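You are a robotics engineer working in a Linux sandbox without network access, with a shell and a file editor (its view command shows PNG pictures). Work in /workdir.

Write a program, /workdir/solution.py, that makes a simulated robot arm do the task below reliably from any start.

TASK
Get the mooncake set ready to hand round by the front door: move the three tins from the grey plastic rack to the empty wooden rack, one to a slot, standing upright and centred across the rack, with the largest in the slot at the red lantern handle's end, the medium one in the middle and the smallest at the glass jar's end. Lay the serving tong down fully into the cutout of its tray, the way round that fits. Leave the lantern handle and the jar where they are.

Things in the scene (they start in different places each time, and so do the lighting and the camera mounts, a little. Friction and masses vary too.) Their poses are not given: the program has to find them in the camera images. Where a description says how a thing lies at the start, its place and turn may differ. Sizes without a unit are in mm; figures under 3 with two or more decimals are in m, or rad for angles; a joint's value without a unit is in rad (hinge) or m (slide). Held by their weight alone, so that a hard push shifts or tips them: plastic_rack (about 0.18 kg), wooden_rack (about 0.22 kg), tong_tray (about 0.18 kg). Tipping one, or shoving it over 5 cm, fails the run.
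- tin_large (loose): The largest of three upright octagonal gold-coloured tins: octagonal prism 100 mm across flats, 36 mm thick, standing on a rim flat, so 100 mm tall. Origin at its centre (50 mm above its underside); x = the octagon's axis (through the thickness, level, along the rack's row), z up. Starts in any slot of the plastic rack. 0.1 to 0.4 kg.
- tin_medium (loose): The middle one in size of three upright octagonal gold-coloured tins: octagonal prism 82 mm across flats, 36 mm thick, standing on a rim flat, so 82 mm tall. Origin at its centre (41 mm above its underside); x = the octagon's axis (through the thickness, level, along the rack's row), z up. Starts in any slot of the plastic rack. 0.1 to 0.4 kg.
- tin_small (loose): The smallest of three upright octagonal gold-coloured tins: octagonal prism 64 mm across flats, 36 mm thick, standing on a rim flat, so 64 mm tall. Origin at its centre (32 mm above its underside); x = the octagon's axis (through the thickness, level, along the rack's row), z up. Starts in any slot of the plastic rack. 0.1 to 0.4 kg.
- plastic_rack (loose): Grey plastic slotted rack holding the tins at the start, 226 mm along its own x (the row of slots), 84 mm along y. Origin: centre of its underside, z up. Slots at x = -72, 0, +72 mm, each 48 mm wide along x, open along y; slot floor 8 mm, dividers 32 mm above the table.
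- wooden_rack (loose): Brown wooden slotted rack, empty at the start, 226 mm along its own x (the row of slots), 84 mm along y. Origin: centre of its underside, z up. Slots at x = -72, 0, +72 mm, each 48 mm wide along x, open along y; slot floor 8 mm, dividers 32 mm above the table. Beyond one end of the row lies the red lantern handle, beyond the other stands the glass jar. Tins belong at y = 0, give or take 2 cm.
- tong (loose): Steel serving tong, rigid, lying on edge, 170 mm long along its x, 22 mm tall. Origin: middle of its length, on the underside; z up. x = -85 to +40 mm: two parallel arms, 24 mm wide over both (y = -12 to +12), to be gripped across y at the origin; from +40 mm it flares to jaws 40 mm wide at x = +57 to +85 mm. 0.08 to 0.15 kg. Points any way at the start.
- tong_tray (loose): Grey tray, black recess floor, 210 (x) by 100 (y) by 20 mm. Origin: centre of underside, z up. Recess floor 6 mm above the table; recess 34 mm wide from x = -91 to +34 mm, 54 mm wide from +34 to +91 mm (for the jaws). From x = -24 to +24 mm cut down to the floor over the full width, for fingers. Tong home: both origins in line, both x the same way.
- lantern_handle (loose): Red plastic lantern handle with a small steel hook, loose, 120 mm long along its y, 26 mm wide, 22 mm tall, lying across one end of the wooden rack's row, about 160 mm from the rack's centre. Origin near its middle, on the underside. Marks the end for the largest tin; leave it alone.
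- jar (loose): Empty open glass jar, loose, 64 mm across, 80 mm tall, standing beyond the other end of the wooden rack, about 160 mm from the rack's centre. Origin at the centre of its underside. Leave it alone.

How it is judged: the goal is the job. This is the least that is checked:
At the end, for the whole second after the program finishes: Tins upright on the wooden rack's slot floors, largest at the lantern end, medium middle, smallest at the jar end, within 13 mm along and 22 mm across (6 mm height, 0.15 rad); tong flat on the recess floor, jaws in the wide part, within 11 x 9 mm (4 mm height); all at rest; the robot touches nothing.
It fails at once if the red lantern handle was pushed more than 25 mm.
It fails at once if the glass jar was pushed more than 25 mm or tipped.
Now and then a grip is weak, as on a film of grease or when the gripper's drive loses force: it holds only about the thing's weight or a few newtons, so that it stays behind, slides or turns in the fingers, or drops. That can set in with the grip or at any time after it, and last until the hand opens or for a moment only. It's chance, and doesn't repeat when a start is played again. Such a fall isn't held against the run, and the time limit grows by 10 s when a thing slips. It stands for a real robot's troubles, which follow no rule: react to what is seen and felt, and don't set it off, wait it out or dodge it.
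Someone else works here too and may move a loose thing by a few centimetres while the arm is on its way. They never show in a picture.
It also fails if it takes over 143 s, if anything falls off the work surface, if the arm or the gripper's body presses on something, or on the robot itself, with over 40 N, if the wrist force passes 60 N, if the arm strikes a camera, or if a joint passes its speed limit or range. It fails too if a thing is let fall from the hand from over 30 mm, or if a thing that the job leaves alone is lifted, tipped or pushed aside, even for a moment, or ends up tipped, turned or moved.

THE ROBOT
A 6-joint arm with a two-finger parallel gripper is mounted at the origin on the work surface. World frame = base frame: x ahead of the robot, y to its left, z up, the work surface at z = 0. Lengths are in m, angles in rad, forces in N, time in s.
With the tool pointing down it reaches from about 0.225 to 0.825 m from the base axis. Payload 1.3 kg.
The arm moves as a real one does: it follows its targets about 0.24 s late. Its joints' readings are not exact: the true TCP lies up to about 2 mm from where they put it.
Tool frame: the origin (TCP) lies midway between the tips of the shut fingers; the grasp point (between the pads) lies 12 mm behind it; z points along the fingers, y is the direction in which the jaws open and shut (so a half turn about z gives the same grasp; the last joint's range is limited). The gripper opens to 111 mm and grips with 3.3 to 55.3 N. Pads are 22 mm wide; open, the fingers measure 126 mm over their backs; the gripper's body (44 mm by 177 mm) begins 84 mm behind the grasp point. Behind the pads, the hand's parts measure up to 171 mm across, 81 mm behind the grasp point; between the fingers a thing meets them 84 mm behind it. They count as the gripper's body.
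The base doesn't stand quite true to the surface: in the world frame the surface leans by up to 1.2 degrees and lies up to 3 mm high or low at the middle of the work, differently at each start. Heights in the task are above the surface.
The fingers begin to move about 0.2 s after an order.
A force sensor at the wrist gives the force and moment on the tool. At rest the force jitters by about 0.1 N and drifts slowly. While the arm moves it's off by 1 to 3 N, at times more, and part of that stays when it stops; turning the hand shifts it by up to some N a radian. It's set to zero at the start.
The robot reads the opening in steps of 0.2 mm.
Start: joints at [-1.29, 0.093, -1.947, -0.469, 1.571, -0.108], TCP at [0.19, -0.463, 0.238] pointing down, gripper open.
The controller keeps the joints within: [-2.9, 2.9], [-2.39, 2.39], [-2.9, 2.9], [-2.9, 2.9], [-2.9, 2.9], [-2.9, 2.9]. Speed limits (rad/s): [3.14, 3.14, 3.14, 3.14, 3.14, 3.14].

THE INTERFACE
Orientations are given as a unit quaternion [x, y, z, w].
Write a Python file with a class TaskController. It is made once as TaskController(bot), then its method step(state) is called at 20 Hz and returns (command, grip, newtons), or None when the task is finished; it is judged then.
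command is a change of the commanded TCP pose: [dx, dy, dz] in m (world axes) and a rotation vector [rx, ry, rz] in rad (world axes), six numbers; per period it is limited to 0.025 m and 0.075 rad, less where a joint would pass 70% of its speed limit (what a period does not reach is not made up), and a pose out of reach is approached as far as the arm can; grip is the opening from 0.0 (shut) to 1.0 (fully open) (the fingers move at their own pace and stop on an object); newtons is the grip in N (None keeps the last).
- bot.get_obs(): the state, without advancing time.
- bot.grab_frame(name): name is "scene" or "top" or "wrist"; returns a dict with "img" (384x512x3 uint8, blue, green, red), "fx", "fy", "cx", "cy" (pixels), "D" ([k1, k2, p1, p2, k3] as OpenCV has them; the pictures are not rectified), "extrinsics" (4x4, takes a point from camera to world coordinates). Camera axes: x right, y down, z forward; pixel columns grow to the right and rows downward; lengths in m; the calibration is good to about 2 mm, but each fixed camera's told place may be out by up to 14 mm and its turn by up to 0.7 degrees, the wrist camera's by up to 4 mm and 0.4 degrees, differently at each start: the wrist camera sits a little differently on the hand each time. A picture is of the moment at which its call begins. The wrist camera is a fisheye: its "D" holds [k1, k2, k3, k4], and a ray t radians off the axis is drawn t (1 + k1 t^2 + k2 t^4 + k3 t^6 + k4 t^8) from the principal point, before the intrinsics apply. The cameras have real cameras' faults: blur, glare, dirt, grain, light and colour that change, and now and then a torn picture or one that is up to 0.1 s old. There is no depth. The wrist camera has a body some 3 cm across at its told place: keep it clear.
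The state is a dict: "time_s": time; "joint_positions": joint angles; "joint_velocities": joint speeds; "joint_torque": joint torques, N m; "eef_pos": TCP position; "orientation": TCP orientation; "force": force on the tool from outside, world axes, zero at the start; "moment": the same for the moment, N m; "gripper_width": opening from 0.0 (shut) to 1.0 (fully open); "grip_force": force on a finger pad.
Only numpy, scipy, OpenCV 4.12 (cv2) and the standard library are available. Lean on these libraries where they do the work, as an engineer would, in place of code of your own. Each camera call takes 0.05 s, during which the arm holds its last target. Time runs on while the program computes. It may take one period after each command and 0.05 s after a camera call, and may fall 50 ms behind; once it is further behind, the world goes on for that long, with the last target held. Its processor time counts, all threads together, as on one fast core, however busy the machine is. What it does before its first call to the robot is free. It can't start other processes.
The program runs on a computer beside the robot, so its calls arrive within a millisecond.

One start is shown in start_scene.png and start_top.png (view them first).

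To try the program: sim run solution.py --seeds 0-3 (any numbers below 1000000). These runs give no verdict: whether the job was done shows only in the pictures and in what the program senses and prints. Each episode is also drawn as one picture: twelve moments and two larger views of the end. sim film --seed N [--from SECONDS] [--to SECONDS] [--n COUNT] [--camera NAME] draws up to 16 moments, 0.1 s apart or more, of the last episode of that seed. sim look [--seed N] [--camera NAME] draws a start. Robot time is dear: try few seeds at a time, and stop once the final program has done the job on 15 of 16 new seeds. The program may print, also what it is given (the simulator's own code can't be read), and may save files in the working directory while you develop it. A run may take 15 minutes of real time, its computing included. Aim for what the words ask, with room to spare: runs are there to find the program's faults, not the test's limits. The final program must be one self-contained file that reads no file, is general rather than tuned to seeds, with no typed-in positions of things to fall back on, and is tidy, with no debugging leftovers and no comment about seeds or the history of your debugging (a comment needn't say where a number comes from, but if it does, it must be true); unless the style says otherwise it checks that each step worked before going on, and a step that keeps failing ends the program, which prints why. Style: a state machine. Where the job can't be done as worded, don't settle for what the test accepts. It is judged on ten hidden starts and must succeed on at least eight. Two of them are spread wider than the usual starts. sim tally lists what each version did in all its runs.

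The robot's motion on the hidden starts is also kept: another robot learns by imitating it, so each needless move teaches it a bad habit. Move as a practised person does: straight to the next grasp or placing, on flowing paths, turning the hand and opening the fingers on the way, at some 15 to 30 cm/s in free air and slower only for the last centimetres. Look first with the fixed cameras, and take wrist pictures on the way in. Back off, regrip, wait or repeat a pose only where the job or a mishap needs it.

View /workdir/start_scene.png

View /workdir/start_top.png

```bash
cd /workdir; ls -la; sim --help; sim run --help; sim look --help; sim film --help; nproc; python3 -c "import cv2,scipy,numpy;print(cv2.__version__,scipy.__version__,numpy.__version__)"
```

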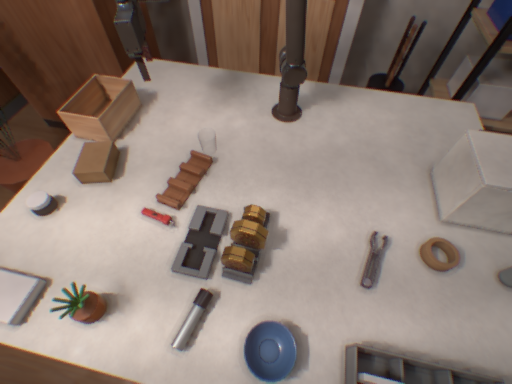

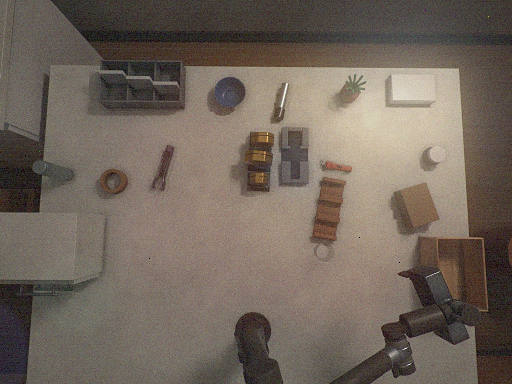

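```text
total 604
drwxr-xr-x  3 agent agent   4096 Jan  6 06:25 .
drwxr-xr-x 23 root  root    4096 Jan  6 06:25 ..
drwxr-xr-x  2 agent agent   4096 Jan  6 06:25 pics
-rw-r--r--  1 agent agent 210771 Jan  1  1970 start_scene.png
-rw-r--r--  1 agent agent 392098 Jan  1  1970 start_top.png
usage: sim [-h] {run,look,film,tally} ...

positional arguments:
  {run,look,film,tally}

options:
  -h, --help            show this help message and exit
usage: sim run [-h] [--seeds SEEDS] [--film] program

positional arguments:
  program

options:
  -h, --help     show this help message and exit
  --seeds SEEDS
  --film
usage: sim look [-h] [--seed SEED] [--camera CAMERA]

options:
  -h, --help       show this help message and exit
  --seed SEED
  --camera CAMERA
usage: sim film [-h] [--seed SEED] [--from START] [--to STOP] [--n N]
                [--camera CAMERA]

options:
  -h, --help       show this help message and exit
  --seed SEED
  --from START
  --to STOP
  --n N
  --camera CAMERA
4
4.12.0 1.16.1 2.3.5
```

```bash
cd /workdir; for s in 0 1 2; do sim look --seed $s; done; sim look --seed 0 --camera wrist; ls -la pics; sim tally
```

```text
picture: /workdir/pics/look_1.png
picture: /workdir/pics/look_2.png
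picture: /workdir/pics/look_3.png
picture: /workdir/pics/look_4.png
total 952
drwxr-xr-x 2 agent agent   4096 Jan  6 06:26 .
drwxr-xr-x 3 agent agent   4096 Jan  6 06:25 ..
-rw-r--r-- 1 agent agent 325677 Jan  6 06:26 look_1.png
-rw-r--r-- 1 agent agent 197187 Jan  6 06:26 look_2.png
-rw-r--r-- 1 agent agent 203844 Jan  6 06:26 look_3.png
-rw-r--r-- 1 agent agent 229984 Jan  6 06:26 look_4.png
no runs yet
```

View /workdir/pics/look_1.png

View /workdir/pics/look_2.png

View /workdir/pics/look_4.png

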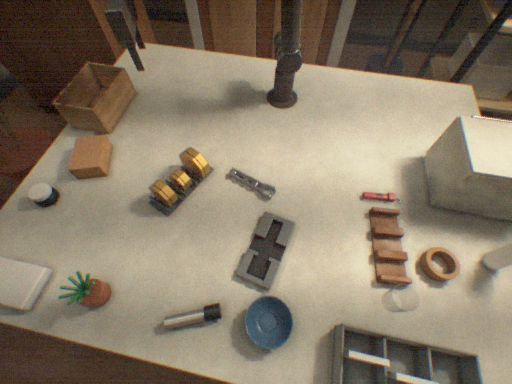

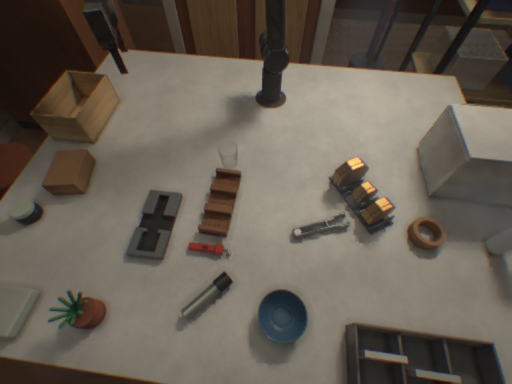

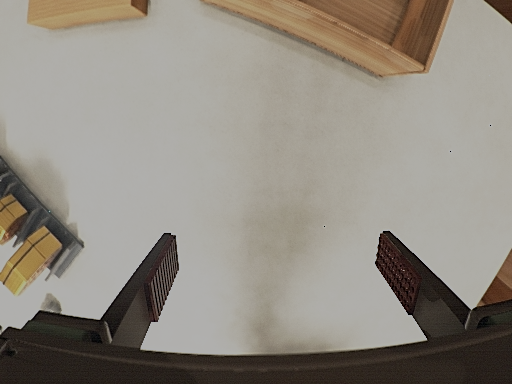

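```bash
cd /workdir; mkdir -p dev data; cat > dev/grab.py <<'E'
import pickle, os, time, numpy as np
class TaskController:
    def __init__(s, bot): s.bot=bot
    def step(s, st):
        d={'state':st}
        for k in ('top','scene','wrist'): d[k]=[s.bot.grab_frame(k)]
        for k in ('top','scene'): d[k].append(s.bot.grab_frame(k))
        n=len([f for f in os.listdir('/workdir/data') if f.startswith('start')])
        name='/workdir/data/start_%d.pkl'%time.time_ns()
        pickle.dump(d,open(name,'wb')); print(name)
        return None
E
time sim run dev/grab.py --seeds 0-3; ls data; sim tally
```

```text
seed 0: ran (1.55 s)
  peaks (forces smoothed over 0.04 s; joint_speed as a share of its limit): {'wrist_N': 1.85, 'joint_speed': 0.02}
  printed:
    /workdir/data/start_1799216836541260825.pkl
seed 1: ran (1.55 s)
  peaks (forces smoothed over 0.04 s; joint_speed as a share of its limit): {'wrist_N': 0.09, 'joint_speed': 0.0}
  printed:
    /workdir/data/start_1799216836226103498.pkl
seed 2: ran (1.55 s)
  peaks (forces smoothed over 0.04 s; joint_speed as a share of its limit): {'wrist_N': 0.55, 'joint_speed': 0.01}
  printed:
    /workdir/data/start_1799216835996920556.pkl
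seed 3: ran (1.55 s)
  peaks (forces smoothed over 0.04 s; joint_speed as a share of its limit): {'wrist_N': 0.14, 'joint_speed': 0.01}
  printed:
    /workdir/data/start_1799216838233942783.pkl
4 run
start_1799216835996920556.pkl
start_1799216836226103498.pkl
start_1799216836541260825.pkl
start_1799216838233942783.pkl
version 1, dev/grab.py: 4 runs, on seeds 0-3; peak wrist force 2 N, highest fall 0 mm, largest shift of a thing to be left alone 0 mm
The program as it stands hasn't run.

real	0m14.915s
user	0m0.069s
sys	0m0.021s
```

```bash
cd /workdir; cat > dev/collect.sh <<'E'
#!/bin/bash
# run prog on seeds, rename saved files by seed
sim run $1 --seeds $2 > /tmp/out.txt; cat /tmp/out.txt
python3 - <<'P'
import re,os
t=open('/tmp/out.txt').read()
for blk in re.split(r'(?m)^seed ',t)[1:]:
    s=int(blk.split(':')[0])
    for m in re.finditer(r'/workdir/data/([a-z]+)_(\d{10,})\.pkl',blk):
        if os.path.exists(m.group(0)): os.rename(m.group(0),'/workdir/data/%s_%d.pkl'%(m.group(1),s))
P
E
chmod +x dev/collect.sh; cd data; mv start_1799216836541260825.pkl start_0.pkl; mv start_1799216836226103498.pkl start_1.pkl; mv start_1799216835996920556.pkl start_2.pkl; mv start_1799216838233942783.pkl start_3.pkl; cd ..; dev/collect.sh dev/grab.py 4-23 | grep -c ran
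python3 - <<'E'
import pickle,numpy as np
np.set_printoptions(precision=4,suppress=True)
for s in (0,1):
    d=pickle.load(open(f'data/start_{s}.pkl','rb'))
    print(d['state'])
    for k in ('top','scene','wrist'):
        print(k,{a:b for a,b in d[k][0].items() if a!='img'})
E
```

```text
20
{'time_s': 0.0, 'joint_positions': array([-1.2874,  0.1039, -1.9539, -0.4594,  1.5757, -0.1076]), 'joint_velocities': array([ 0.0061, -0.041 ,  0.0483, -0.0638, -0.0106,  0.0003]), 'joint_torque': array([ -0.0306, -10.4954,   8.1109,  -1.8496,  -0.0058,   0.009 ]), 'eef_pos': array([ 0.1904, -0.4577,  0.2284]), 'orientation': array([ 0.8309, -0.5562, -0.009 , -0.0107]), 'force': array([0., 0., 0.]), 'moment': array([-0.    , -0.0006,  0.0004]), 'grip_force': 0.0, 'gripper_width': 1.000269978401728}
top {'fx': 331.6853333333333, 'fy': 331.6853333333333, 'cx': 255.5, 'cy': 191.5, 'D': array([-0.,  0.,  0.,  0.,  0.]), 'extrinsics': array([[-0.013 , -0.9916,  0.129 ,  0.3662],
       [-0.9999,  0.0142,  0.0081, -0.0305],
       [-0.0099, -0.1289, -0.9916,  1.2291],
       [ 0.    ,  0.    ,  0.    ,  1.    ]])}
scene {'fx': 265.70666666666665, 'fy': 265.70666666666665, 'cx': 255.5, 'cy': 191.5, 'D': array([0.0016, 0.    , 0.    , 0.    , 0.    ]), 'extrinsics': array([[-0.2034,  0.8393, -0.5041,  0.9127],
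       [ 0.9788,  0.1862, -0.0848,  0.0637],
       [ 0.0227, -0.5107, -0.8594,  0.7757],
       [ 0.    ,  0.    ,  0.    ,  1.    ]])}
wrist {'fx': 335.44000000000005, 'fy': 335.20000000000005, 'cx': 255.5, 'cy': 191.5, 'D': array([-0.012,  0.   ,  0.   ,  0.   ]), 'extrinsics': array([[-0.9246, -0.3651, -0.1085,  0.2317],
       [-0.3808,  0.8794,  0.2858, -0.5311],
       [-0.0089,  0.3055, -0.9521,  0.3912],
       [ 0.    ,  0.    ,  0.    ,  1.    ]])}
{'time_s': 0.0, 'joint_positions': array([-1.294 ,  0.0928, -1.9541, -0.4593,  1.565 , -0.1075]), 'joint_velocities': array([-0.0018, -0.0001, -0.0027, -0.0011, -0.0029,  0.0028]), 'joint_torque': array([  0.1902, -16.3714,   8.0022,  -1.679 ,   0.0398,   0.021 ]), 'eef_pos': array([ 0.1849, -0.4592,  0.2338]), 'orientation': array([ 0.8291, -0.559 , -0.0083, -0.0032]), 'force': array([0., 0., 0.]), 'moment': array([0.0069, 0.0046, 0.0026]), 'grip_force': 0.0, 'gripper_width': 1.000269978401728}
top {'fx': 331.6853333333333, 'fy': 331.6853333333333, 'cx': 255.5, 'cy': 191.5, 'D': array([-0.,  0.,  0.,  0.,  0.]), 'extrinsics': array([[-0.0199, -0.9923,  0.1224,  0.359 ],
       [-0.9998,  0.0206,  0.0049, -0.0019],
       [-0.0074, -0.1223, -0.9925,  1.2438],
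       [ 0.    ,  0.    ,  0.    ,  1.    ]])}
scene {'fx': 265.70666666666665, 'fy': 265.70666666666665, 'cx': 255.5, 'cy': 191.5, 'D': array([0.0016, 0.    , 0.    , 0.    , 0.    ]), 'extrinsics': array([[-0.1335,  0.8348, -0.5341,  0.9307],
       [ 0.991 ,  0.1181, -0.0631,  0.054 ],
       [ 0.0104, -0.5377, -0.8431,  0.7191],
       [ 0.    ,  0.    ,  0.    ,  1.    ]])}
wrist {'fx': 335.44000000000005, 'fy': 335.20000000000005, 'cx': 255.5, 'cy': 191.5, 'D': array([-0.012,  0.   ,  0.   ,  0.   ]), 'extrinsics': array([[-0.9271, -0.3574, -0.1126,  0.227 ],
       [-0.3747,  0.8872,  0.2692, -0.531 ],
       [ 0.0037,  0.2918, -0.9565,  0.3993],
       [ 0.    ,  0.    ,  0.    ,  1.    ]])}
```

```bash
cd /workdir; cat > dev/mont.py <<'E'
import pickle,numpy as np,cv2,sys
def ortho(f,x0=0.1,x1=0.85,y0=-0.6,y1=0.6,res=0.002,z=0.0):
    X,Y=np.meshgrid(np.arange(x1,x0,-res),np.arange(y1,y0,-res),indexing='ij')
    P=np.stack([X,Y,np.full_like(X,z)],-1)
    T=f['extrinsics']; c=(P-T[:3,3])@T[:3,:3]
    u=c[...,0]/c[...,2]*f['fx']+f['cx']; v=c[...,1]/c[...,2]*f['fy']+f['cy']
    return cv2.remap(f['img'],u.astype('f4'),v.astype('f4'),cv2.INTER_CUBIC)
if __name__=='__main__':
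  for k in ('top','scene'):
    for b in range(2):
        ims=[ortho(pickle.load(open(f'data/start_{s}.pkl','rb'))[k][0]) for s in range(12*b,12*b+12)]
        cv2.imwrite(f'pics/m_{k}{b}.png',np.vstack([np.hstack(ims[i:i+3]) for i in range(0,12,3)]))
E
python3 dev/mont.py
```

View /workdir/pics/m_top0.png

View /workdir/pics/m_scene0.png

View /workdir/pics/m_top1.png

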